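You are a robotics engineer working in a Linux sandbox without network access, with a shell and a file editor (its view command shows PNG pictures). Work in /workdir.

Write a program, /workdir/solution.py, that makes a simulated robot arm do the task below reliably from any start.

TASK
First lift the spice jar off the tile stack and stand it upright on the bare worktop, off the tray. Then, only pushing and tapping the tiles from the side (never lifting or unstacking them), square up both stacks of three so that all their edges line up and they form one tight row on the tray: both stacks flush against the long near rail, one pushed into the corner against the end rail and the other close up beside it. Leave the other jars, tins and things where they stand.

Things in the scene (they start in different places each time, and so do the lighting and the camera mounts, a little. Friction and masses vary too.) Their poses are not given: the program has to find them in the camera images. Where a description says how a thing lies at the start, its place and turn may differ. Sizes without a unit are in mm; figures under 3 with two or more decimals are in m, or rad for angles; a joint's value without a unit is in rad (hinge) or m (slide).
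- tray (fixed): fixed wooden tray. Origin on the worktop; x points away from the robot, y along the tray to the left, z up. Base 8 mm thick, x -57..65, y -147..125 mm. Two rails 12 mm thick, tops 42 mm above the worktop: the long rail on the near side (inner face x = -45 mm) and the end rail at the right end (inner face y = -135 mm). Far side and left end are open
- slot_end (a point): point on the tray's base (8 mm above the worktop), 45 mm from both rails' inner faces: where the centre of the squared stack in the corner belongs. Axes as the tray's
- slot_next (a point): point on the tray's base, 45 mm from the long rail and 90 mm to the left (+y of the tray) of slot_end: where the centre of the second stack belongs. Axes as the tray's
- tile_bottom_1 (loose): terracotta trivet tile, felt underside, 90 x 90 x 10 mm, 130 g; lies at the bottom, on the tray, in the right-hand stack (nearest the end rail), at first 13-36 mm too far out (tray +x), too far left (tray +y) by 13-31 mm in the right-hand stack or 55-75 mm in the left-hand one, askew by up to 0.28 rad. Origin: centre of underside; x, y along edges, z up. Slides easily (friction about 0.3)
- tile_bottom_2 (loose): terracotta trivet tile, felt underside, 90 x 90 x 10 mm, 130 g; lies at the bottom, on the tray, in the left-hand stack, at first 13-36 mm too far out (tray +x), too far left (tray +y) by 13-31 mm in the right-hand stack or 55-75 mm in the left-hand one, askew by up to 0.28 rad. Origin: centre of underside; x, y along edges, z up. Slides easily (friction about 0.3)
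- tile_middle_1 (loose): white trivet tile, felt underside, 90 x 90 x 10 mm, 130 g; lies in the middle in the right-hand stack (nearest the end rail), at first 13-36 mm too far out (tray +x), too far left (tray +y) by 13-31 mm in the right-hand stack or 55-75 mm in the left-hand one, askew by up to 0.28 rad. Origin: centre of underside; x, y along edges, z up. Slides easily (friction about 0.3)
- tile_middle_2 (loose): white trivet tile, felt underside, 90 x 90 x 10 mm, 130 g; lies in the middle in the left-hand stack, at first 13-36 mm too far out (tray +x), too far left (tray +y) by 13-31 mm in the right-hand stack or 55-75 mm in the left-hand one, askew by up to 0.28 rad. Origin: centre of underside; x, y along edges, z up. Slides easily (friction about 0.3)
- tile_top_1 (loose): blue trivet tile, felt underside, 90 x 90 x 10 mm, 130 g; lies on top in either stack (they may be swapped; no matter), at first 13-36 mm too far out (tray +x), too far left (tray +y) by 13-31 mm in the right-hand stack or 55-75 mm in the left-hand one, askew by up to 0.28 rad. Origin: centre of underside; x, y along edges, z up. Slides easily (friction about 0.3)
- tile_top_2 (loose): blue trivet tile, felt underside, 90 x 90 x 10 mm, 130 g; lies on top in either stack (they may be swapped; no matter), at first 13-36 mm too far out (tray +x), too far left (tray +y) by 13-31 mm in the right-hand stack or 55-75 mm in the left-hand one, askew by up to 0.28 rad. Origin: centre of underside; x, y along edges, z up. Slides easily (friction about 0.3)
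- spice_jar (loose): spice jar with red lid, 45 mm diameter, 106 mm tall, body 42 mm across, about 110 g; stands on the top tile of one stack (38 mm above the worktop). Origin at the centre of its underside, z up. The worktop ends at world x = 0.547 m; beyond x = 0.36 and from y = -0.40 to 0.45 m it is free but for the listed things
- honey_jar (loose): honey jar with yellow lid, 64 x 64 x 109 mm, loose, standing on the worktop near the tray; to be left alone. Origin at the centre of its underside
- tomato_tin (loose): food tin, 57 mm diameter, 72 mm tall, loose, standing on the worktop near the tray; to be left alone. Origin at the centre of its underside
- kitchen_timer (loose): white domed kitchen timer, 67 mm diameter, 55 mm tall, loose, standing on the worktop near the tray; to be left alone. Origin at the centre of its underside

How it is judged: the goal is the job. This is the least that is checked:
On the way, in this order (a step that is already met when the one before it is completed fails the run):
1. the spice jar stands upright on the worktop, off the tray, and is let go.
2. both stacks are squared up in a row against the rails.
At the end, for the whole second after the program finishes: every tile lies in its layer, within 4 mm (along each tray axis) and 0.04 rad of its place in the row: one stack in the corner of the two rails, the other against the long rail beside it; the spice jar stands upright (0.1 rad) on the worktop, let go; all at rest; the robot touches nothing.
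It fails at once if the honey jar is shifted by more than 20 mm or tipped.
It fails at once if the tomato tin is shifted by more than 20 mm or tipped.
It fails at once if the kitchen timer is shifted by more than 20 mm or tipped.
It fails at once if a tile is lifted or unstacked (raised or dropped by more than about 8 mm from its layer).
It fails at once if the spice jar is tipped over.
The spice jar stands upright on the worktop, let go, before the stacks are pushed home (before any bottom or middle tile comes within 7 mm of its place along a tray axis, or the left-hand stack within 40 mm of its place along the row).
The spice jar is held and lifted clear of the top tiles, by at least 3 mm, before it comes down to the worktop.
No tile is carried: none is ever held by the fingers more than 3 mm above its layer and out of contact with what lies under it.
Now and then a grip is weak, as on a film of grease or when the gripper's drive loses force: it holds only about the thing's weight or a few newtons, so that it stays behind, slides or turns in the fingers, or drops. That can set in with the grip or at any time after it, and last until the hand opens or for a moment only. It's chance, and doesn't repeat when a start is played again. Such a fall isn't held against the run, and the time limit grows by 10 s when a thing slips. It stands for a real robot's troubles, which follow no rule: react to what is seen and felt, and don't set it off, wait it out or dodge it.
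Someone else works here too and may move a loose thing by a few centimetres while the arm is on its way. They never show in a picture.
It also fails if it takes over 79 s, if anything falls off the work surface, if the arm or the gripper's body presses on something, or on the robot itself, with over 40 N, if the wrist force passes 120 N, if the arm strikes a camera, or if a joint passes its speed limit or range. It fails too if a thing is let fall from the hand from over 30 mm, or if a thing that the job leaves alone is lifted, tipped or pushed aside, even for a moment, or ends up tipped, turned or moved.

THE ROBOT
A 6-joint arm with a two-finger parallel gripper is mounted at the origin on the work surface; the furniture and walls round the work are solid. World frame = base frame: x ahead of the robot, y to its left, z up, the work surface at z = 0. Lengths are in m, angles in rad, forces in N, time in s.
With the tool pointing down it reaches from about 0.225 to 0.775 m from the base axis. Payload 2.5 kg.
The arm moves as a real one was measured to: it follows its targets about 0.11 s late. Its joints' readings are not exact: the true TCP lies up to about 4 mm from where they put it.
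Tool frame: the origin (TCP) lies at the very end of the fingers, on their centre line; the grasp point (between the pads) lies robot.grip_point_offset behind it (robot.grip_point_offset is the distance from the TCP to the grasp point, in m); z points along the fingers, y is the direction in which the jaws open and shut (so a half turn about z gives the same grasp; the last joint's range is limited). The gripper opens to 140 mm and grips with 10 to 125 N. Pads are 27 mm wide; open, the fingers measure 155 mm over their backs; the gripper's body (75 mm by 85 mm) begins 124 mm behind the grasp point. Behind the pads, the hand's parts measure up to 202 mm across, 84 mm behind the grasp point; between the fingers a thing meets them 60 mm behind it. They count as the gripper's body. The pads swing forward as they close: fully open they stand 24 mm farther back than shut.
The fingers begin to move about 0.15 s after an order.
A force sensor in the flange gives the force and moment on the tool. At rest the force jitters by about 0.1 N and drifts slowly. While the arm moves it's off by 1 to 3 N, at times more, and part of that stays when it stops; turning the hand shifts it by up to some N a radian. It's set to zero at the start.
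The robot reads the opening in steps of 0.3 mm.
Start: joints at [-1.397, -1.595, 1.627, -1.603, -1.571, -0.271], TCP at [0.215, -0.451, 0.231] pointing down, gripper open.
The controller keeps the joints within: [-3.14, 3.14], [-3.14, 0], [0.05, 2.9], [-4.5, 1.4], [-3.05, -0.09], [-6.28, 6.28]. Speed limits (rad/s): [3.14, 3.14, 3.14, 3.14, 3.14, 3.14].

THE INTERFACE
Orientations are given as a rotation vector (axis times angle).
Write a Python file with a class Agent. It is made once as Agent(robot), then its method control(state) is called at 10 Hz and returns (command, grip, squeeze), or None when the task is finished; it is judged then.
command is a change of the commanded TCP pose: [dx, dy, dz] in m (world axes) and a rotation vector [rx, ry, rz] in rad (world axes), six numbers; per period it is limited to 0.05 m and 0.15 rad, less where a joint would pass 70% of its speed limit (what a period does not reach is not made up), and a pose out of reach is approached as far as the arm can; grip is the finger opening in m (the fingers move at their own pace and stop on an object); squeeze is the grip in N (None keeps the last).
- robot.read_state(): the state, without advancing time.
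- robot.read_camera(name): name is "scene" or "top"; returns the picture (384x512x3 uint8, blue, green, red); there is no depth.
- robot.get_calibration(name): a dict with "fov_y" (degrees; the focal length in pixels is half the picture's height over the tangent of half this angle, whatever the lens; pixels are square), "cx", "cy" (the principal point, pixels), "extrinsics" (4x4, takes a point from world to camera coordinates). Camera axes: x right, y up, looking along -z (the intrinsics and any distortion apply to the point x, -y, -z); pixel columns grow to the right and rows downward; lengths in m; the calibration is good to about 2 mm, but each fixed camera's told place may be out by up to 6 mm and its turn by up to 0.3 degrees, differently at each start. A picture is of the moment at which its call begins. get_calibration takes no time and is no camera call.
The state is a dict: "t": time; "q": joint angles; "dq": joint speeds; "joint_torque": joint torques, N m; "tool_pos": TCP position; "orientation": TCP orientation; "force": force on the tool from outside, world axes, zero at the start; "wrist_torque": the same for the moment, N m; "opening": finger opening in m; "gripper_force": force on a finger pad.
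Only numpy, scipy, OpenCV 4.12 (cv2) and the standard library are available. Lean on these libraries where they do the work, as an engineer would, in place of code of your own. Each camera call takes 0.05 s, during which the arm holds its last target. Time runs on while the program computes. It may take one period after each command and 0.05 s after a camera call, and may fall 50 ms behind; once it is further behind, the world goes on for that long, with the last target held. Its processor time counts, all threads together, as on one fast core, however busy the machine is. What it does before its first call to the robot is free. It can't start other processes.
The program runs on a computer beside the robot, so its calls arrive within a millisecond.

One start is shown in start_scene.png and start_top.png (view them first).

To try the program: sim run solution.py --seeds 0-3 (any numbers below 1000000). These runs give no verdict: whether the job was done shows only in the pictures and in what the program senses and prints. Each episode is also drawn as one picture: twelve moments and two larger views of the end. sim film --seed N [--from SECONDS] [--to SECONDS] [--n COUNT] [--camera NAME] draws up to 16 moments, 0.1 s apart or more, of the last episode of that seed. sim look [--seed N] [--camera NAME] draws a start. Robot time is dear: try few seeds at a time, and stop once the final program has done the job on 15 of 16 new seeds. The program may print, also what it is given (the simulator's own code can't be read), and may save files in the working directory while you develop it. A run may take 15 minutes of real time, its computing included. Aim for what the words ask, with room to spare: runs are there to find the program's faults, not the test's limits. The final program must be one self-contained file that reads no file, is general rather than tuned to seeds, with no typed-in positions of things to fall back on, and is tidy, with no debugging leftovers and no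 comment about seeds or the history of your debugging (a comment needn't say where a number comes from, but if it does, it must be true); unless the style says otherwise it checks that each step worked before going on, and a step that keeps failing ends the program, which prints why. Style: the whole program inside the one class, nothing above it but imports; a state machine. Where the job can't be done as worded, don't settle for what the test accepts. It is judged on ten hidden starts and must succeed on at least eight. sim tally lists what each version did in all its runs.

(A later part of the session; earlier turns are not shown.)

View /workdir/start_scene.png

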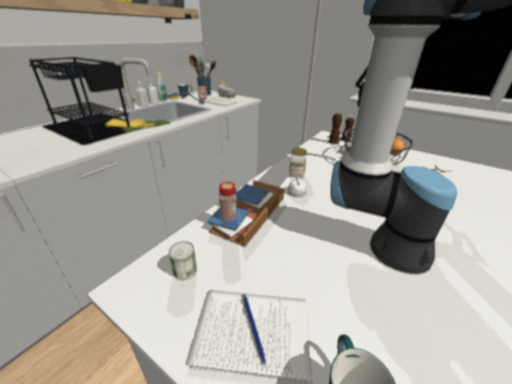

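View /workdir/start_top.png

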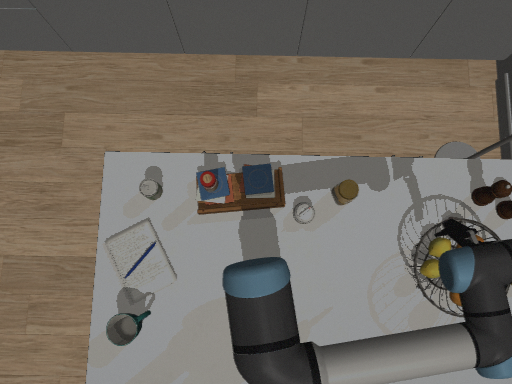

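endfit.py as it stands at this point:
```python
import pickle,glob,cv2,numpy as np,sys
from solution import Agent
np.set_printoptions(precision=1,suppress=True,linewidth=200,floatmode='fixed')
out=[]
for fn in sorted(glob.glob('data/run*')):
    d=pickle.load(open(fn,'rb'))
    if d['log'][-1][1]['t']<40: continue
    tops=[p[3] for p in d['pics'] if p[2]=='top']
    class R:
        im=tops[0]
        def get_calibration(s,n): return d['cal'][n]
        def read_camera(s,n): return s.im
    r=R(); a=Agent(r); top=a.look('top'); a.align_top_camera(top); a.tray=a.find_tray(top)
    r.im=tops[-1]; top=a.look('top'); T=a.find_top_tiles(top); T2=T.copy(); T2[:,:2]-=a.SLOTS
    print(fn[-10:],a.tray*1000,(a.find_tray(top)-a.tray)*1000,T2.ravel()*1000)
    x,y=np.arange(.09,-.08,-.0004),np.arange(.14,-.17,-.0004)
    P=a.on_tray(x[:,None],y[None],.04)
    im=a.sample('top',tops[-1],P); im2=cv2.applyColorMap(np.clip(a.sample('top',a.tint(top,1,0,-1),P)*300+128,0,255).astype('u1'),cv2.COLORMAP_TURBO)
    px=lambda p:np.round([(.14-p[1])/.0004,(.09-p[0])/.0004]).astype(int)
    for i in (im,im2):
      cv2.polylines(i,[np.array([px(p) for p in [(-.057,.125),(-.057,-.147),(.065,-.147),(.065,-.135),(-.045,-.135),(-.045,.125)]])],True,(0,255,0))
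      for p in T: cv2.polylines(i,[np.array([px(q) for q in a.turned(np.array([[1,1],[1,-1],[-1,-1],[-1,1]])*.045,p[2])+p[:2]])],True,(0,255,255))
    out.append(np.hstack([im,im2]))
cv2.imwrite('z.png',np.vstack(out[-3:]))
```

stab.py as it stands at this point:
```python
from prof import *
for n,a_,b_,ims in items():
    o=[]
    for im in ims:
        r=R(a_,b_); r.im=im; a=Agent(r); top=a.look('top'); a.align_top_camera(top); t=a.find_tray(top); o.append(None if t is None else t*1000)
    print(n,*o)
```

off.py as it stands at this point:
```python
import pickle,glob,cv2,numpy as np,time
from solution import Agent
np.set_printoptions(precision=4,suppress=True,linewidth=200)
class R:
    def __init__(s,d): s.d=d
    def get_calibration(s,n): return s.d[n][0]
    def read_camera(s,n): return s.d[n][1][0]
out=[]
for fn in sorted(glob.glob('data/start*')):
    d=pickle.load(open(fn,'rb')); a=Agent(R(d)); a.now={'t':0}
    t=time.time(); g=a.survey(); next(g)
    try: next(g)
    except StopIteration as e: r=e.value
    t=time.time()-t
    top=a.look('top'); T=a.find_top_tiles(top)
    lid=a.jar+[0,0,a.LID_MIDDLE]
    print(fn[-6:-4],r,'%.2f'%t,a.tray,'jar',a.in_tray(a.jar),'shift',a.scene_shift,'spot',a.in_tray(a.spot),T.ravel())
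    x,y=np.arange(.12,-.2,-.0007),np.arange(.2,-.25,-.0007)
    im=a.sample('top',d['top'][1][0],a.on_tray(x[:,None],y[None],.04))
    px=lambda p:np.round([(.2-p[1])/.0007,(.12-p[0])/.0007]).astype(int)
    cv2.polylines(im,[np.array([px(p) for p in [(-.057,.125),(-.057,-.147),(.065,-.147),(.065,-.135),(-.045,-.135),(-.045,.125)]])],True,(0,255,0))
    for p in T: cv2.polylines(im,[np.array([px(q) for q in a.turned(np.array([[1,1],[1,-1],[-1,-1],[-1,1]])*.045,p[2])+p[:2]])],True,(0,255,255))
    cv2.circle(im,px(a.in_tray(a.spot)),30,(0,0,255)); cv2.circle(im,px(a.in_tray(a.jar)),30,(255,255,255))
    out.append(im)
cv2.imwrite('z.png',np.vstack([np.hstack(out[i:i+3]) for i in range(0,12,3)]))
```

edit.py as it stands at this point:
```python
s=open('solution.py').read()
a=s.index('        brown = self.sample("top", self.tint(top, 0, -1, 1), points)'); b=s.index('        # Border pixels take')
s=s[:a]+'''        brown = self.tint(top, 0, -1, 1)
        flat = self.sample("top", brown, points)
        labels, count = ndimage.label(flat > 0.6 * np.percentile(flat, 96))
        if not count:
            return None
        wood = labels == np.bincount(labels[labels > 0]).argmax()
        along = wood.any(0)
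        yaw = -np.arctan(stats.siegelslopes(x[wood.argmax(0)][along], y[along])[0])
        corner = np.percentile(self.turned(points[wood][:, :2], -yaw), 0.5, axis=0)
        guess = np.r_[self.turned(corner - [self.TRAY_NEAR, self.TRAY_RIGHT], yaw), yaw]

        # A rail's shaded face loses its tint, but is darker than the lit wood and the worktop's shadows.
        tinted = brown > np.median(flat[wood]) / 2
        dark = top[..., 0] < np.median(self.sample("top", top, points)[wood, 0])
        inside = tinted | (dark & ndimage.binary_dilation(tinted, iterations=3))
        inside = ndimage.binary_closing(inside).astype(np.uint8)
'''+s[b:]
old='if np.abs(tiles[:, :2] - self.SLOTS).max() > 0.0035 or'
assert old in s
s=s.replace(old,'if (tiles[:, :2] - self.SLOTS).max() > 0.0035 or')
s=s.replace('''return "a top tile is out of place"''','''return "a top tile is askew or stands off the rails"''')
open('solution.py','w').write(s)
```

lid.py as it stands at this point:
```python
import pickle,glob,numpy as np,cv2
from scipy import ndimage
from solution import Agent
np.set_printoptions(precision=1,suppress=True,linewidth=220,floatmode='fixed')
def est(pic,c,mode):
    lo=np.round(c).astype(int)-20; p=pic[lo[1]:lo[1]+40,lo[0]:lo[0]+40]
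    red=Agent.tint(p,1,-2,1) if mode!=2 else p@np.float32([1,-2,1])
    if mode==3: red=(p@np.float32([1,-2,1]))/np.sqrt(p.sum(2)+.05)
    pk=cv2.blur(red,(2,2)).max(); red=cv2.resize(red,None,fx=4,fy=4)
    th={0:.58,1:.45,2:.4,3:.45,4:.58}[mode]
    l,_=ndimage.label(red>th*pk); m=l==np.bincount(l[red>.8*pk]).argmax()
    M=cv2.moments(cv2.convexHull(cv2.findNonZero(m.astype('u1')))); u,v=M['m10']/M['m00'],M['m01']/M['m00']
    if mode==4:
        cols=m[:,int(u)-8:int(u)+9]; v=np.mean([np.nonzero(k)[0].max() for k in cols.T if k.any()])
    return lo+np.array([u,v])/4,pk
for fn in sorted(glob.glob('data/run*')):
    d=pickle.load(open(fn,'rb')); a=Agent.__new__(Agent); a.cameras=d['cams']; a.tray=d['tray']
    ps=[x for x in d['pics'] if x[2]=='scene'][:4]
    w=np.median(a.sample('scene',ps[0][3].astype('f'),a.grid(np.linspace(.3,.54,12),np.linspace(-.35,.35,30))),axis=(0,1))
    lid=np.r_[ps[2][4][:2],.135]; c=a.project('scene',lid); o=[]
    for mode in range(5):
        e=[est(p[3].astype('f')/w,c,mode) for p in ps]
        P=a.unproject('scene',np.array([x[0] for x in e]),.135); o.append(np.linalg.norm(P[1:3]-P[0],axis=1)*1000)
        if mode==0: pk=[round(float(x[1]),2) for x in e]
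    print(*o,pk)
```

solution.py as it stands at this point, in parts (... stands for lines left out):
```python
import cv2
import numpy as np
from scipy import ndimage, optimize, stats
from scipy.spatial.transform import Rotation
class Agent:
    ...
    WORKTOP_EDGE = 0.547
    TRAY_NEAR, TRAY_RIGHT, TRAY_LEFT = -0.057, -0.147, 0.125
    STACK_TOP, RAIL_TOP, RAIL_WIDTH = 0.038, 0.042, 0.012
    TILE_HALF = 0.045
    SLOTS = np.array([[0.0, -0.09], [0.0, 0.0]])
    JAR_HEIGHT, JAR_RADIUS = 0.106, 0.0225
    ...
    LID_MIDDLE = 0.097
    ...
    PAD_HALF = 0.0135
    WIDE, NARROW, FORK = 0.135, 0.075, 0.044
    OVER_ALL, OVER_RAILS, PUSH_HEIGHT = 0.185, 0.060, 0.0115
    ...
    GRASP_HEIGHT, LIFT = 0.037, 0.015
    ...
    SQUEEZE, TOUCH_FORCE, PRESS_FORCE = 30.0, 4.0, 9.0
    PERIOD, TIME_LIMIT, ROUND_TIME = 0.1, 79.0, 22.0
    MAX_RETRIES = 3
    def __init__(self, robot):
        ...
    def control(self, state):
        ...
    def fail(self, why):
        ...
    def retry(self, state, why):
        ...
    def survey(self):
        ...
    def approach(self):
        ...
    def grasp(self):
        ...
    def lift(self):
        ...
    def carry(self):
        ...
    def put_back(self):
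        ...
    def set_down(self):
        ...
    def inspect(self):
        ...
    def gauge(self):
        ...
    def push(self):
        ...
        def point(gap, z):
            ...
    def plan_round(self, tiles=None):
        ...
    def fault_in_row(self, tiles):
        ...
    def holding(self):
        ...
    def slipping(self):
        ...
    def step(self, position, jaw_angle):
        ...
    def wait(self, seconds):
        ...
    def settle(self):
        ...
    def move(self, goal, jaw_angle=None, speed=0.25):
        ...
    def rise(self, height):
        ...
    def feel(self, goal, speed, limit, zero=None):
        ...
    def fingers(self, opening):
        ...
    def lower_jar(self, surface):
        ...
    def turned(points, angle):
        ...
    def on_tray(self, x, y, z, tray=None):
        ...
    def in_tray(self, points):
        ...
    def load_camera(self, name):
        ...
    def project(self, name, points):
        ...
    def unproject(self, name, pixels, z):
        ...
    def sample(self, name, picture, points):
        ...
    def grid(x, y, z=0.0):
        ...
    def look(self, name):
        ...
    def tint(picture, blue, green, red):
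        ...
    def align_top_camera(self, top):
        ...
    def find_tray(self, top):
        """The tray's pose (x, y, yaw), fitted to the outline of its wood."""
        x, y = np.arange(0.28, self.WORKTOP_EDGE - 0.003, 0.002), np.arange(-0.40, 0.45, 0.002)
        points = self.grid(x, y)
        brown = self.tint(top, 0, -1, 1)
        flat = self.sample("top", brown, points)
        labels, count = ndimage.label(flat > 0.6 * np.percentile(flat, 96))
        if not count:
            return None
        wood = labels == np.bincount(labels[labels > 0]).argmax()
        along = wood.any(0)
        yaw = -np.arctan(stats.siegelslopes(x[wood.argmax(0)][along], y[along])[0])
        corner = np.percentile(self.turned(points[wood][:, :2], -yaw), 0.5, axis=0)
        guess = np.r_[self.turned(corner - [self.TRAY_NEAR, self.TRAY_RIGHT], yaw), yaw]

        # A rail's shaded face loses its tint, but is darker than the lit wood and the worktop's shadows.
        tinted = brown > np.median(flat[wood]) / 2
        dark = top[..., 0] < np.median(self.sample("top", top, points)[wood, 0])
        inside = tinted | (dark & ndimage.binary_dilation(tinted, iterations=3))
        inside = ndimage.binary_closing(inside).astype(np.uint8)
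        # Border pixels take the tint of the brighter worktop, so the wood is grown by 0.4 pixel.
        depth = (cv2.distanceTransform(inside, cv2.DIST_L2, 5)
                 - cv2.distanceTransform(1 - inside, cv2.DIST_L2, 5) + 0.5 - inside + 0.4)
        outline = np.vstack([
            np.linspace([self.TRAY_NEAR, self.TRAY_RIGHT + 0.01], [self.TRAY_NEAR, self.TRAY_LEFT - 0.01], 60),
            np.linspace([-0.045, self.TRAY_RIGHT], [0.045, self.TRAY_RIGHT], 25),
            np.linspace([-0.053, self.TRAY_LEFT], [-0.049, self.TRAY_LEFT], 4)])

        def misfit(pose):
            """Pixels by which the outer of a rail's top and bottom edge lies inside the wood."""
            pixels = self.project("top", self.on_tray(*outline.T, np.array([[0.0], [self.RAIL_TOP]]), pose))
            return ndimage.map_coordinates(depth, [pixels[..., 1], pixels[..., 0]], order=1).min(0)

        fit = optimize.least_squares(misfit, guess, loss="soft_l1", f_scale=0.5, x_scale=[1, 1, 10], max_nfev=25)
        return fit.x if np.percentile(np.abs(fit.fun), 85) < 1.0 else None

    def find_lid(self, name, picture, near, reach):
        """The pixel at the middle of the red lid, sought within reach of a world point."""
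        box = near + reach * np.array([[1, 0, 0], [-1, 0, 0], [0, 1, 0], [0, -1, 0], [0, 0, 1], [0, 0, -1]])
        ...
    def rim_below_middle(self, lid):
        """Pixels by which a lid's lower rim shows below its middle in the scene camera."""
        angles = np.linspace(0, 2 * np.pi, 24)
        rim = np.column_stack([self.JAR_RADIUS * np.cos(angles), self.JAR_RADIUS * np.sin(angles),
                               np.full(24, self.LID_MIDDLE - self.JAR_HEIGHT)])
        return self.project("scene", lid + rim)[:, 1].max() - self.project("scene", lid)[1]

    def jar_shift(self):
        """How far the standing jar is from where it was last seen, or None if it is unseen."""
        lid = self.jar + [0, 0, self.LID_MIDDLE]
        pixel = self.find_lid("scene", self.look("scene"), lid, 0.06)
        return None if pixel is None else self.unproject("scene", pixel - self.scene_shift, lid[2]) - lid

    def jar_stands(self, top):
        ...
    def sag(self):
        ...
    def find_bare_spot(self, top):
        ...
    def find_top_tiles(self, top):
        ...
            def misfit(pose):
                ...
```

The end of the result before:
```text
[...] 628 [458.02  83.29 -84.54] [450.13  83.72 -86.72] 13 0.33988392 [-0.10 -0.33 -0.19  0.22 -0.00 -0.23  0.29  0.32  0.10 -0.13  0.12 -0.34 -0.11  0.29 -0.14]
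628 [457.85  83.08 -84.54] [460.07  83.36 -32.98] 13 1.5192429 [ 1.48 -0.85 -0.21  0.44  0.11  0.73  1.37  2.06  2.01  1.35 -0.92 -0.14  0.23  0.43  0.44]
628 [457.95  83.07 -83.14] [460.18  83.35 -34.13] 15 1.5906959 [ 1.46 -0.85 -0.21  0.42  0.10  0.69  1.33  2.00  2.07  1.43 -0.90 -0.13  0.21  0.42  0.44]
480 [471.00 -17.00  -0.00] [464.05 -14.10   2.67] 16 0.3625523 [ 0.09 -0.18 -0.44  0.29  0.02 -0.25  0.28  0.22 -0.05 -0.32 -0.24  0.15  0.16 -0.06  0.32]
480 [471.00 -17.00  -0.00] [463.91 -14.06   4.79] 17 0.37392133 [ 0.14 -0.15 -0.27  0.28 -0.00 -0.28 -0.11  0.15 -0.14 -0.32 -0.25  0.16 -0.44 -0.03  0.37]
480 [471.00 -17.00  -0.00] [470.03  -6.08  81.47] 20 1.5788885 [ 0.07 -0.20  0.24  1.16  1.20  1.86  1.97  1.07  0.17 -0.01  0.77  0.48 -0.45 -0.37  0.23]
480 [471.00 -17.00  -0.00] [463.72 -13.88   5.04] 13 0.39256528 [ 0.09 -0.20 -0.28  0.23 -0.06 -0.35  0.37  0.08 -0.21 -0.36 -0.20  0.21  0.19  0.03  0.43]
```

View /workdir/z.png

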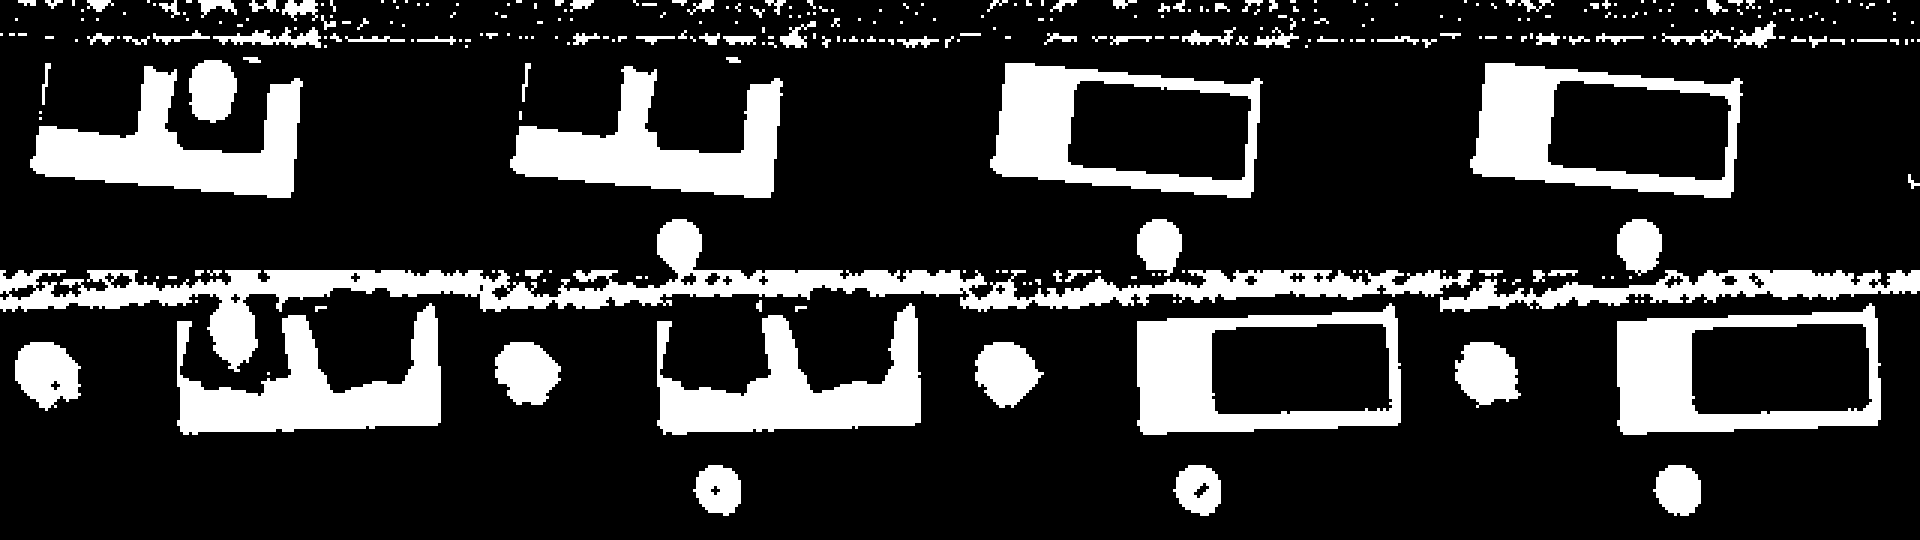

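```bash
cd /workdir; python3 - <<'E'
s=open('solution.py').read()
old='''        corner = np.percentile(self.turned(points[wood][:, :2], -yaw), 0.5, axis=0)
'''
assert old in s
s=s.replace(old,'''        # The fit starts just outside the wood, so that it cannot settle on a rail's inner edge.
        corner = np.percentile(self.turned(points[wood][:, :2], -yaw), 0.5, axis=0) - [0.009, 0.004]
''').replace('x_scale=[1, 1, 10], max_nfev=25','x_scale=[1, 1, 10], max_nfev=40')
open('solution.py','w').write(s)
E
python3 endfit.py; python3 stab.py
```

```text
597801.pkl [444.0  11.7 -99.3] [-0.2  0.0 -1.8] [ 0.1  1.2  1.8 -0.1 -0.6 -1.9]
797670.pkl [438.5  32.8 233.5] [-0.1 -0.2 -0.4] [-0.0  0.5  5.1  0.2 -1.2 -9.8]
00 [444.00  11.70 -99.34] [ 443.87   11.76 -101.01]
01 [438.47  32.76 233.46] [438.41  32.64 233.46]
02 [437.66 128.78 -67.56] [437.58 128.84 -66.46]
03 [448.35 104.46 103.40] [448.31 104.43 102.83]
04 [450.53 152.82 -71.28] [450.53 152.72 -71.58]
05 [424.22 182.22   6.84] [424.23 182.22   6.84]
06 [447.82 -53.82  20.19] [447.82 -53.83  20.12]
07 [414.22 201.68 -15.95] [414.23 201.77 -16.35]
08 [422.21 189.90 176.58] [422.24 189.80 177.07]
09 [436.38 113.26 172.11] [436.39 113.26 172.13]
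10 [462.63 -65.53 -47.95] [462.61 -65.53 -47.72]
11 [455.05  -7.32 -91.99] [455.23  -7.18 -93.54]
628 [450.19  83.75 -85.21] [450.13  83.72 -86.72] [451.12  94.38 -83.75] [451.02  94.44 -83.86]
480 [464.05 -14.11   2.72] [463.92 -14.06   4.85] [463.71  -6.12   7.86] [463.72  -6.24   8.82]
Traceback (most recent call last):
  File "/workdir/endfit.py", line 15, in <module>
    print(fn[-10:],a.tray*1000,(a.find_tray(top)-a.tray)*1000,T2.ravel()*1000)
                                ~~~~~~~~~~~~~~~~^~~~~~~
TypeError: unsupported operand type(s) for -: 'NoneType' and 'float'
```

```bash
cd /workdir; python3 - <<'E'
s=open('solution.py').read()
s=s.replace('''        # The fit starts just outside the wood, so that it cannot settle on a rail's inner edge.
''','').replace(' - [0.009, 0.004]','')
old='''        inside = ndimage.binary_closing(inside).astype(np.uint8)
'''
assert old in s
s=s.replace(old,old+'''        # The tiles' area is filled in, so that the fit cannot settle on a rail's inner edge.
        tiles = self.on_tray([-0.05, -0.05, 0.06, 0.06], [-0.135, 0.11, 0.11, -0.135], self.RAIL_TOP, guess)
        cv2.fillConvexPoly(inside, self.project("top", tiles).round().astype(np.int32), 1)
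''')
open('solution.py','w').write(s)
E
python3 endfit.py; python3 stab.py; python3 off.py | cut -c1-50;  sed -n '/def find_tray/,/def find_lid/p' solution.py
```

```text
597801.pkl [444.0  11.7 -99.3] [-0.2  0.0 -1.8] [ 0.1  1.2  1.8 -0.1 -0.6 -1.9]
797670.pkl [438.5  32.7 233.2] [-0.1 -0.1 -0.2] [-0.0  0.6  3.9  0.1 -1.2 -3.0]
799700.pkl [448.3 104.4 103.4] [-0.0 -0.0  1.0] [ 0.2  0.7  0.1  0.0 -0.9  4.4]
801787.pkl [450.5 152.8 -71.3] [-0.0 -0.2 -0.5] [ 0.1  1.0 -1.6  0.2 -2.3  0.1]
809037.pkl [437.7 128.8 -67.6] [-0.3 -0.5 -2.0] [ 0.1  1.1 -1.2 -0.1 -0.6  4.8]
446628.pkl [450.2  83.8 -85.2] [-0.2  0.0 -0.6] [  0.4   1.7   0.1   0.6  -1.6 -12.4]
485480.pkl [464.1 -14.1   2.7] [-0.3  0.2  2.4] [ 1.2  1.3  9.6  0.9 -0.6 11.0]
00 [444.00  11.70 -99.34] [ 443.86   11.77 -100.99]
01 [438.49  32.71 233.25] [438.40  32.65 233.54]
02 [437.66 128.78 -67.56] [437.58 128.84 -66.46]
03 [448.35 104.45 103.44] [448.31 104.41 102.80]
04 [450.53 152.82 -71.28] [450.53 152.72 -72.08]
05 [424.22 182.22   6.84] [424.23 182.22   6.84]
06 [447.82 -53.83  20.07] [447.82 -53.84  20.00]
07 [414.22 201.68 -15.95] [414.23 201.77 -16.35]
08 [422.21 189.90 176.58] [422.24 189.80 177.07]
09 [436.41 113.20 172.45] [436.40 113.20 172.44]
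10 [462.63 -65.53 -47.95] [462.61 -65.53 -47.72]
11 [455.05  -7.32 -91.96] [455.23  -7.18 -93.54]
628 [450.19  83.76 -85.23] [450.13  83.72 -86.72] [450.09  83.78 -85.04] [450.01  83.78 -85.79]
480 [464.05 -14.10   2.67] [463.91 -14.06   4.79] [463.72 -14.12   5.44] [463.72 -13.88   5.04]
00 approach 0.03 [ 0.444   0.0117 -0.0993] jar [ 0
01 approach 0.02 [0.4385 0.0327 0.2332] jar [ 0.04
02 approach 0.02 [ 0.4377  0.1288 -0.0676] jar [ 0
03 approach 0.02 [0.4483 0.1044 0.1034] jar [0.038
04 approach 0.02 [ 0.4505  0.1528 -0.0713] jar [0.
05 approach 0.02 [0.4242 0.1822 0.0068] jar [0.018
06 approach 0.02 [ 0.4478 -0.0538  0.0201] jar [ 0
07 approach 0.02 [ 0.4142  0.2017 -0.016 ] jar [ 0
08 approach 0.02 [0.4222 0.1899 0.1766] jar [ 0.03
09 approach 0.02 [0.4364 0.1132 0.1724] jar [0.028
10 approach 0.02 [ 0.4626 -0.0655 -0.048 ] jar [0.
11 approach 0.02 [ 0.4551 -0.0073 -0.092 ] jar [0.
    def find_tray(self, top):
        """The tray's pose (x, y, yaw), fitted to the outline of its wood."""
        x, y = np.arange(0.28, self.WORKTOP_EDGE - 0.003, 0.002), np.arange(-0.40, 0.45, 0.002)
        points = self.grid(x, y)
        brown = self.tint(top, 0, -1, 1)
        flat = self.sample("top", brown, points)
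        labels, count = ndimage.label(flat > 0.6 * np.percentile(flat, 96))
        if not count:
            return None
        wood = labels == np.bincount(labels[labels > 0]).argmax()
        along = wood.any(0)
        yaw = -np.arctan(stats.siegelslopes(x[wood.argmax(0)][along], y[along])[0])
        corner = np.percentile(self.turned(points[wood][:, :2], -yaw), 0.5, axis=0)
        guess = np.r_[self.turned(corner - [self.TRAY_NEAR, self.TRAY_RIGHT], yaw), yaw]

        # A rail's shaded face loses its tint, but is darker than the lit wood and the worktop's shadows.
        tinted = brown > np.median(flat[wood]) / 2
        dark = top[..., 0] < np.median(self.sample("top", top, points)[wood, 0])
        inside = tinted | (dark & ndimage.binary_dilation(tinted, iterations=3))
        inside = ndimage.binary_closing(inside).astype(np.uint8)
        # The tiles' area is filled in, so that the fit cannot settle on a rail's inner edge.
        tiles = self.on_tray([-0.05, -0.05, 0.06, 0.06], [-0.135, 0.11, 0.11, -0.135], self.RAIL_TOP, guess)
        cv2.fillConvexPoly(inside, self.project("top", tiles).round().astype(np.int32), 1)
        # Border pixels take the tint of the brighter worktop, so the wood is grown by 0.4 pixel.
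        depth = (cv2.distanceTransform(inside, cv2.DIST_L2, 5)
                 - cv2.distanceTransform(1 - inside, cv2.DIST_L2, 5) + 0.5 - inside + 0.4)
        outline = np.vstack([
            np.linspace([self.TRAY_NEAR, self.TRAY_RIGHT + 0.01], [self.TRAY_NEAR, self.TRAY_LEFT - 0.01], 60),
            np.linspace([-0.045, self.TRAY_RIGHT], [0.045, self.TRAY_RIGHT], 25),
            np.linspace([-0.053, self.TRAY_LEFT], [-0.049, self.TRAY_LEFT], 4)])

        def misfit(pose):
            """Pixels by which the outer of a rail's top and bottom edge lies inside the wood."""
            pixels = self.project("top", self.on_tray(*outline.T, np.array([[0.0], [self.RAIL_TOP]]), pose))
            return ndimage.map_coordinates(depth, [pixels[..., 1], pixels[..., 0]], order=1).min(0)

        fit = optimize.least_squares(misfit, guess, loss="soft_l1", f_scale=0.5, x_scale=[1, 1, 10], max_nfev=40)
        return fit.x if np.percentile(np.abs(fit.fun), 85) < 1.0 else None

    def find_lid(self, name, picture, near, reach):
```

```bash
cd /workdir; cat solution.py wrap.txt > inj.py; cat >> inj.py <<'E'

_B = Agent
class Agent(_B):
    def survey(s):
        r=yield from super().survey(); s.true=s.jar.copy(); s.jar=s.jar+[.012,-.028,0]; return r
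    def control(s, st):
        out=super().control(st)
        if s.state=='carry': print('grasp point off by',(s.jar-s.true)*1000); s.state='cut'; super().control(st); return None
        return out
E
sim run inj.py --seeds 12; md5sum solution.py; sim run solution.py --seeds 200-203;  sim run solution.py --seeds 204-207
```

```text
seed 12: ran (13.6 s)
  peaks (forces smoothed over 0.04 s; joint_speed as a share of its limit): {'wrist_N': 2.41, 'joint_speed': 0.39}
  printed:
    Retrying from 'approach' at 4.8 s: the jar is not between the fingers.
    Retrying from 'approach' at 7.8 s: the jar is not between the fingers.
    grasp point off by [-3.86729056  5.28154204  0.        ]
    data/run_1799224594705.pkl cut t=12.2 zerr 0.0 {'right': [], 'left': [], 'row': []}
    apj:41.9 apj:16.2 apj:21.7 apj:24.5 apj:17.7 apj:7.9 grs:-2.1 lis:5.7
seed 12 drawn, picture: /workdir/pics/film_48_12.png
1 run
f74cc86192edee4d0b4a210d98540268  solution.py
seed 200: ran (54.15 s)
  peaks (forces smoothed over 0.04 s; joint_speed as a share of its limit): {'wrist_N': 18.15, 'joint_speed': 0.53}
  printed:
    Done at 52.8 s: the jar stands on the worktop; the top tiles are within 1.7 mm and 0.002 rad of their places.
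seed 201: ran (54.9 s)
  peaks (forces smoothed over 0.04 s; joint_speed as a share of its limit): {'wrist_N': 16.98, 'joint_speed': 0.51}
  printed:
    Done at 53.5 s: the jar stands on the worktop; the top tiles are within 1.5 mm and 0.007 rad of their places.
seed 202: ran (51.15 s)
  peaks (forces smoothed over 0.04 s; joint_speed as a share of its limit): {'wrist_N': 24.09, 'joint_speed': 0.49}
  printed:
    Done at 49.8 s: the jar stands on the worktop; the top tiles are within 0.7 mm and 0.001 rad of their places.
seed 203: ran (55.8 s)
  peaks (forces smoothed over 0.04 s; joint_speed as a share of its limit): {'wrist_N': 29.97, 'joint_speed': 0.51}
  printed:
    Done at 54.4 s: the jar stands on the worktop; the top tiles are within 0.9 mm and 0.003 rad of their places.
seed 200 drawn, picture: /workdir/pics/film_52_200.png
seed 201 drawn, picture: /workdir/pics/film_52_201.png
seed 202 drawn, picture: /workdir/pics/film_52_202.png
seed 203 drawn, picture: /workdir/pics/film_52_203.png
4 run
seed 204: ran (52.25 s)
  peaks (forces smoothed over 0.04 s; joint_speed as a share of its limit): {'wrist_N': 19.26, 'joint_speed': 0.5}
  printed:
    Done at 50.9 s: the jar stands on the worktop; the top tiles are within 1.3 mm and 0.016 rad of their places.
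seed 205: ran (54.6 s)
  peaks (forces smoothed over 0.04 s; joint_speed as a share of its limit): {'wrist_N': 20.87, 'joint_speed': 0.52}
  printed:
    Done at 53.2 s: the jar stands on the worktop; the top tiles are within 1.3 mm and 0.003 rad of their places.
seed 206: ran (53.95 s)
  peaks (forces smoothed over 0.04 s; joint_speed as a share of its limit): {'wrist_N': 17.74, 'joint_speed': 0.51}
  printed:
    Done at 52.5 s: the jar stands on the worktop; the top tiles are within 2.2 mm and 0.002 rad of their places.
seed 207: ran (53.1 s)
  peaks (forces smoothed over 0.04 s; joint_speed as a share of its limit): {'wrist_N': 20.39, 'joint_speed': 0.5}
  printed:
    Done at 51.7 s: the jar stands on the worktop; the top tiles are within 0.7 mm and 0.006 rad of their places.
seed 204 drawn, picture: /workdir/pics/film_56_204.png
seed 205 drawn, picture: /workdir/pics/film_56_205.png
seed 206 drawn, picture: /workdir/pics/film_56_206.png
seed 207 drawn, picture: /workdir/pics/film_56_207.png
4 run
```

```bash
cd /workdir; cat > l2.py <<'E'
import pickle,sys,numpy as np,cv2
from solution import Agent
d=pickle.load(open('data/run_1799224594705.pkl','rb')); a=Agent.__new__(Agent); a.cameras=d['cams']; a.tray=d['tray']; a.lid_redness={}
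ps=[x for x in d['pics'] if x[2]=='scene']
w=np.median(a.sample('scene',ps[0][3].astype('f'),a.grid(np.linspace(.3,.54,12),np.linspace(-.35,.35,30))),axis=(0,1))
lid=np.r_[ps[-3][4][:2],.135]; u,v=a.project('scene',lid).astype(int); o=[]
for p in ps[:9]:
    pic=p[3].astype('f')/w; c=np.s_[v-18:v+34,u-16:u+16]; red=a.tint(pic[c],1,-2,1); print(p[0],a.find_lid('scene',pic,lid,.06),red.max())
    z=lambda i:cv2.resize(i,None,fx=6,fy=6,interpolation=0)
    o.append(np.vstack([z(p[3][c]),z(cv2.applyColorMap(np.clip(red*500,0,255).astype('u1'),cv2.COLORMAP_TURBO))]))
cv2.imwrite('z.png',np.hstack(o))
E
python3 l2.py
```

View /workdir/z.png

```text
0.1 [234.72832871 164.38468339] 0.29506823
2.7 [234.57050289 165.88468339] 0.23118953
4.85 [235.17564129 163.80135006] 0.30235055
5.8 [239.3322101  163.63468339] 0.29637432
7.85 [234.6569685  166.71801673] 0.23551287
8.8 [234.80722387 165.32912784] 0.23084529
10.85 [234.81732313 164.2457945 ] 0.26873884
11.6 [232.02608012 164.82912784] 0.28379166
12.15 [231.93508603 162.10690561] 0.4341019
```

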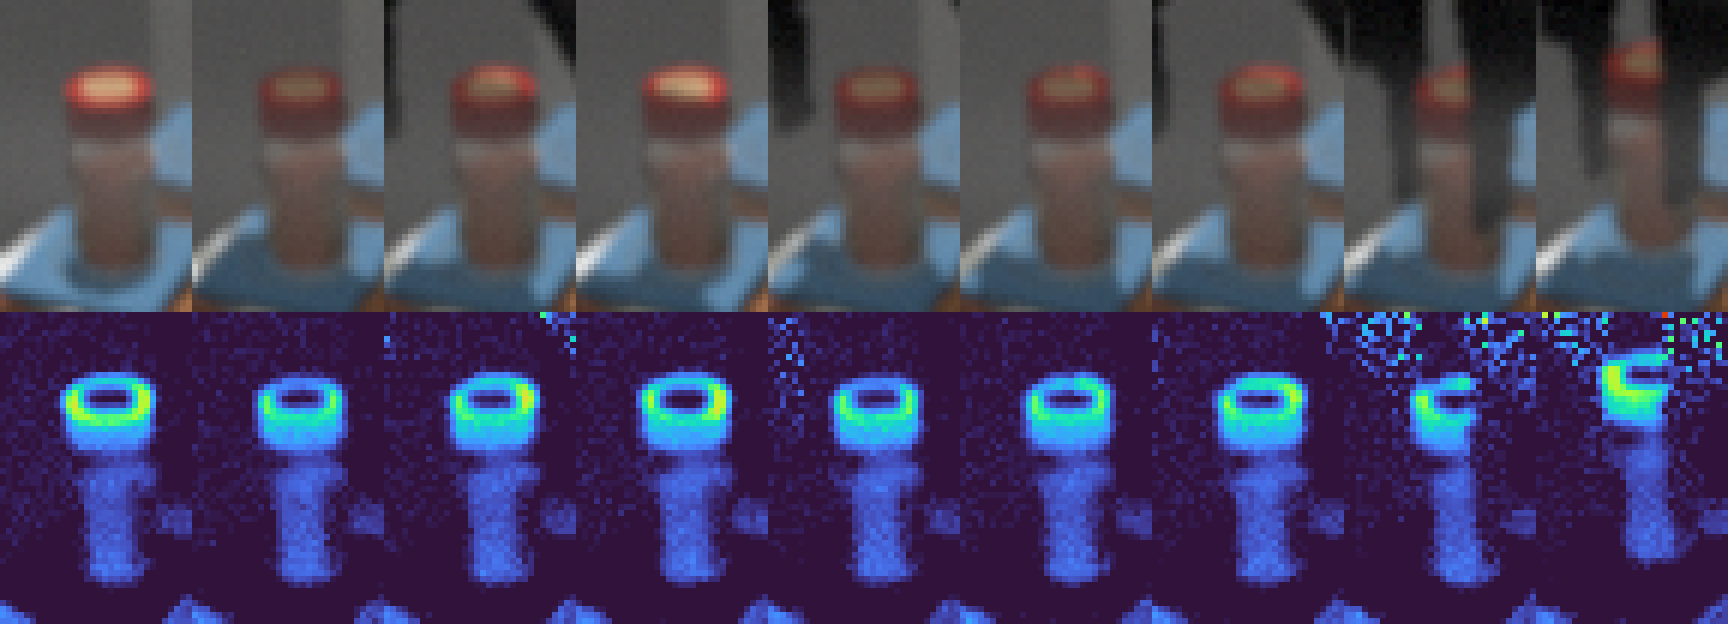

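```bash
cd /workdir; cp solution.py v3.py; cat > edit.py <<'E'
s=open('solution.py').read()
a=s.index('    def find_lid('); b=s.index('    def jar_shift(')
s=s[:a]+'''    def lid_template(self, name, lid, zoom):
        """Zero-mean weights for a lid at a world point: red wall and rim, plain label and surround."""
        angles = np.linspace(0, 2 * np.pi, 32)
        ring = self.JAR_RADIUS * np.column_stack([np.cos(angles), np.sin(angles), 0 * angles])
        up = np.array([0, 0, self.JAR_HEIGHT - self.LID_MIDDLE])
        middle = self.project(name, lid)
        half = int(zoom * (np.abs(self.project(name, lid + ring + up) - middle).max() + 3))

        def drawn(points):
            pixels = np.round(zoom * (self.project(name, lid + points) - middle) + half).astype(np.int32)
            shape = cv2.fillConvexPoly(np.zeros((2 * half + 1,) * 2, np.float32), cv2.convexHull(pixels), 1)
            return cv2.GaussianBlur(shape, None, 0.7 * zoom)

        whole = drawn(np.vstack([ring + up, ring - up]))
        red, surround = np.maximum(whole - drawn(0.75 * ring + up), 0), 1 - whole
        return red / red.sum() - surround / surround.sum()

    def find_lid(self, name, picture, near, reach):
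        """The pixel at the middle of the red lid, sought within reach of a world point, or None."""
        zoom = 4 if name == "scene" else 2
        template = self.lid_template(name, near, zoom)
        half = len(template) // 2
        pixels = self.project(name, near + reach * np.vstack([np.eye(3), -np.eye(3)]))
        low = np.maximum(pixels.min(0) - half / zoom, 0).astype(int)
        high = (pixels.max(0) + half / zoom).astype(int)
        red = self.tint(picture[low[1]:high[1], low[0]:high[0]], 1, -2, 1)
        red = cv2.resize(red, None, fx=zoom, fy=zoom)
        _, redness, _, coarse = cv2.minMaxLoc(cv2.matchTemplate(red, template, cv2.TM_CCORR))
        if redness < max(0.05, 0.35 * self.lid_redness.setdefault(name, redness)):
            return None
        # With the redness capped, lit and shaded parts of the lid count alike.
        score = cv2.matchTemplate(np.clip(red, -CAP * redness, CAP * redness), template, cv2.TM_CCORR)
        close = cv2.circle(np.zeros(score.shape, np.uint8), coarse, 3 * zoom, 1, -1)
        return low + (np.array(cv2.minMaxLoc(score, close)[3]) + half + 0.5) / zoom - 0.5

'''+s[b:]
open('v4.py','w').write(s)
E
python3 edit.py; cat > lid.py <<'E'
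import pickle,glob,numpy as np,cv2,time,v3,v4
np.set_printoptions(precision=1,suppress=True,linewidth=250,floatmode='fixed')
for fn in sorted(glob.glob('data/run*')):
    d=pickle.load(open(fn,'rb')); ps=[x for x in d['pics'] if x[2]=='scene']
    k=[p[1] for p in ps].index('grasp'); lid=np.r_[ps[k][4][:2],.135]; print(fn[-10:-4],end=' ')
    for M,cap in ((v3,0),(v4,9),(v4,1),(v4,.7),(v4,.5)):
        M.CAP=cap; a=M.Agent.__new__(M.Agent); a.cameras=d['cams']; a.lid_redness={}
        w=np.median(a.sample('scene',ps[0][3].astype('f'),a.grid(np.linspace(.3,.54,12),np.linspace(-.35,.35,30))),axis=(0,1))
        e=[a.find_lid('scene',p[3].astype('f')/w,lid,.06) for p in ps[:k]]
        P=a.unproject('scene',np.array(e),.135); err=np.linalg.norm(P[1:]-P[0],axis=1).max()*1000
        sh=e[0]-a.project('scene',lid); sag=[]; gh=ps[k][4][2]
        for p in ps[k:]:
            if p[1] not in('grasp','lift','carry','set_down'): continue
            l=p[4]+[0,0,.135-gh]; px=a.find_lid('scene',p[3].astype('f')/w,l-[0,0,.025],.045)
            h,lo=a.project('scene',np.array([l,l-[0,0,.01]])); sag.append(99 if px is None else 10*(px-sh-h)[1]/(lo-h)[1])
        sag=np.array(sag); ok=sag[(sag<9)]
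        print('| %4.1f  %4.1f..%4.1f n%d'%(err,ok.min(),ok.max(),(sag==99).sum()),end=' ')
    print('%.2f'%a.lid_redness['scene'],sag[sag>=9])
E
python3 lid.py
```

```text
597801 |  1.8  -2.8..-1.7 n0 |  0.8  -1.4..-0.7 n0 |  0.8  -0.5.. 0.1 n0 |  2.1  -0.5.. 0.9 n0 |  4.2   0.4.. 0.9 n0 0.15 []
797670 |  0.2  -0.6.. 0.9 n0 |  0.0   0.0.. 1.4 n0 |  2.1   0.0.. 2.0 n0 |  0.0  -0.9.. 1.2 n0 |  0.0  -0.6.. 1.2 n0 0.23 []
799700 |  0.2  -1.1.. 0.8 n0 |  1.5   0.4.. 1.8 n0 |  1.5   1.2.. 2.4 n0 |  2.9   0.7.. 2.6 n0 |  2.9   0.7.. 3.2 n0 0.26 []
801787 |  2.6  -1.6.. 0.6 n0 |  1.3  -0.5.. 0.6 n0 |  2.8   0.2.. 1.4 n0 |  2.8  -0.4.. 1.4 n0 |  2.8  -0.6.. 1.4 n0 0.20 []
809037 |  0.3  -1.4.. 1.8 n0 |  0.0   0.0.. 3.1 n0 |  0.0   0.0.. 3.7 n0 |  1.7   0.0.. 2.9 n0 |  1.7   0.0.. 3.2 n0 0.25 []
875187 |  1.5  -2.0..-1.1 n0 |  1.2  -1.1.. 0.2 n0 |  1.5  -1.1.. 0.5 n0 |  1.5  -1.0.. 0.5 n0 |  1.5  -1.5.. 0.5 n0 0.29 [17.7]
908180 |  0.7  -1.1.. 0.4 n0 |  2.5  -1.0.. 1.2 n0 |  2.5  -1.3.. 1.2 n0 |  2.5  -1.0.. 2.1 n0 |  4.9  -1.1.. 2.1 n0 0.16 [14.8]
948627 |  4.7  -1.6.. 8.8 n0 |  3.0  -0.9.. 9.0 n0 |  4.5  -0.1.. 9.0 n0 |  4.5  -0.1.. 9.0 n0 |  4.5  -0.1.. 7.4 n0 0.18 [20.8  9.2]
979103 |  0.6  -0.7.. 0.4 n0 |  1.7  -0.5.. 0.6 n0 |  1.6   0.3.. 0.9 n0 |  3.4   0.3.. 1.3 n0 |  5.0   0.7.. 1.7 n0 0.19 [54.9 47.3]
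102804 |  0.9  -1.7.. 1.7 n0 |  0.7  -0.4.. 1.7 n0 |  1.7  -0.4.. 1.7 n0 |  1.4  -0.4.. 2.4 n0 |  1.4  -0.4.. 2.4 n0 0.27 [12.1]
140011 |  1.5  -1.1..-0.6 n0 |  2.2  -0.6.. 0.3 n0 |  0.9  -1.0.. 0.2 n0 |  2.4  -0.9.. 0.3 n0 |  0.9  -1.3.. 0.3 n0 0.14 [14.7 48.1 40.5]
165459 |  0.3  -2.7..-2.3 n0 |  0.0  -1.7..-0.4 n0 |  0.0  -2.0..-0.4 n0 |  0.0  -1.7..-0.4 n0 |  0.0  -2.0..-0.4 n0 0.25 [47.2]
446628 |  0.8  -1.9.. 0.6 n0 |  1.8  -1.8.. 0.8 n0 |  1.8  -1.5.. 1.0 n0 |  2.0  -1.8.. 1.6 n0 |  2.0  -1.9.. 2.5 n0 0.26 []
485480 |  0.9  -0.7..-0.1 n0 |  1.9  -0.9.. 0.8 n0 |  1.9  -0.9.. 1.7 n0 |  1.9  -0.9.. 2.5 n0 |  1.9  -0.9.. 2.9 n0 0.23 []
594705 | 16.1   1.4.. 7.0 n0 |  1.9   0.9.. 1.3 n0 |  3.3   1.7.. 2.1 n0 |  3.3   0.0.. 1.3 n0 |  3.3   0.0.. 1.3 n0 0.12 []
```

```bash
cd /workdir; python3 - <<'E'
s=open('v4.py').read()
a=s.index('        _, redness, _, coarse'); b=s.index('    def jar_shift(')
s=s[:a]+'''        _, redness, _, corner = cv2.minMaxLoc(cv2.matchTemplate(red, template, cv2.TM_CCORR))
        if redness < max(0.05, 0.4 * self.lid_redness.setdefault(name, redness)):
            return None
        return low + (np.array(corner) + half + 0.5) / zoom - 0.5

'''+s[b:]
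s=s.replace('zoom = 4 if name == "scene" else 2','zoom = 4')
open('solution.py','w').write(s)
E
python3 off.py | cut -c1-95; cat > l3.py <<'E'
import pickle,glob,numpy as np
from solution import Agent
for fn in sorted(glob.glob('data/run*')):
    d=pickle.load(open(fn,'rb')); ps=[x for x in d['pics'] if x[2]=='scene']; a=Agent.__new__(Agent); a.cameras=d['cams']; a.tray=d['tray']
    k=[p[1] for p in ps].index('grasp'); lid=np.r_[ps[k][4][:2],.135]
    w=np.median(a.sample('scene',ps[0][3].astype('f'),a.grid(np.linspace(.3,.54,12),np.linspace(-.35,.35,30))),axis=(0,1))
    def sc(p,l,r): a.lid_redness={}; a.find_lid('scene',p[3].astype('f')/w,l,r); return a.lid_redness['scene']
    ref=sc(ps[0],lid,.05); held=[sc(p,p[4]+[0,0,.035],.045)/ref for p in ps[k:] if p[1] in('grasp','lift','carry','set_down')]
    print('%.2f min held ratio %.2f; no lid %.2f'%(ref,min(held),sc(ps[0],a.on_tray(0,-.07 if a.in_tray(lid)[1]>0 else .1,.0),.02)/ref))
E
python3 l3.py; (cat solution.py wrap.txt; sed -n '/^_B = Agent/,$p' inj.py) > inj2.py; sim run inj2.py --seeds 12
```

```text
00 approach 0.03 [ 0.444   0.0117 -0.0993] jar [ 0.0073 -0.069 ] shift [1.8016 0.2135] spot [-0
01 approach 0.03 [0.4385 0.0327 0.2332] jar [ 0.0407 -0.0692] shift [0.6159 0.1829] spot [-0.11
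02 approach 0.03 [ 0.4377  0.1288 -0.0676] jar [ 0.0124 -0.0762] shift [-0.0119  2.2226] spot [
03 approach 0.03 [0.4483 0.1044 0.1034] jar [0.0386 0.0634] shift [-1.7488  0.5901] spot [-0.11
04 approach 0.03 [ 0.4505  0.1528 -0.0713] jar [0.0184 0.0659] shift [ 0.6789 -0.4947] spot [-0
05 approach 0.02 [0.4242 0.1822 0.0068] jar [0.0182 0.0785] shift [-1.5651 -0.5409] spot [-0.11
06 approach 0.03 [ 0.4478 -0.0538  0.0201] jar [ 0.0258 -0.0785] shift [-1.3337 -0.6324] spot [
07 approach 0.03 [ 0.4142  0.2017 -0.016 ] jar [ 0.0118 -0.0722] shift [0.7139 0.9294] spot [-0
08 approach 0.03 [0.4222 0.1899 0.1766] jar [ 0.0332 -0.0719] shift [-1.2828 -0.8979] spot [-0.
09 approach 0.03 [0.4364 0.1132 0.1724] jar [0.0275 0.0809] shift [1.1386 0.4195] spot [-0.127 
10 approach 0.03 [ 0.4626 -0.0655 -0.048 ] jar [0.0312 0.0538] shift [ 0.7294 -0.4964] spot [-0
11 approach 0.03 [ 0.4551 -0.0073 -0.092 ] jar [0.0122 0.0659] shift [0.7132 0.5264] spot [-0.1
0.15 min held ratio 0.95; no lid 0.22
0.23 min held ratio 1.00; no lid 0.12
0.26 min held ratio 0.83; no lid 0.09
0.20 min held ratio 0.47; no lid 0.07
0.25 min held ratio 0.88; no lid 0.15
0.29 min held ratio 0.79; no lid 0.07
0.16 min held ratio 0.93; no lid 0.10
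0.18 min held ratio 0.64; no lid 0.14
0.19 min held ratio 0.84; no lid 0.15
0.27 min held ratio 0.94; no lid 0.05
0.14 min held ratio 0.64; no lid 0.08
0.25 min held ratio 0.85; no lid 0.19
0.26 min held ratio 0.85; no lid 0.10
0.23 min held ratio 0.90; no lid 0.08
0.12 min held ratio 0.54; no lid 0.15
seed 12: ran (7.5 s)
  peaks (forces smoothed over 0.04 s; joint_speed as a share of its limit): {'wrist_N': 1.69, 'joint_speed': 0.39}
  printed:
    grasp point off by [-0.91973195  1.35565521  0.        ]
    data/run_1799224796166.pkl cut t=6.0 zerr 0.0 {'right': [], 'left': [], 'row': []}
    apj:32.1 apj:0.0 grs:0.1 lis:-0.4
seed 12 drawn, picture: /workdir/pics/film_57_12.png
1 run
```

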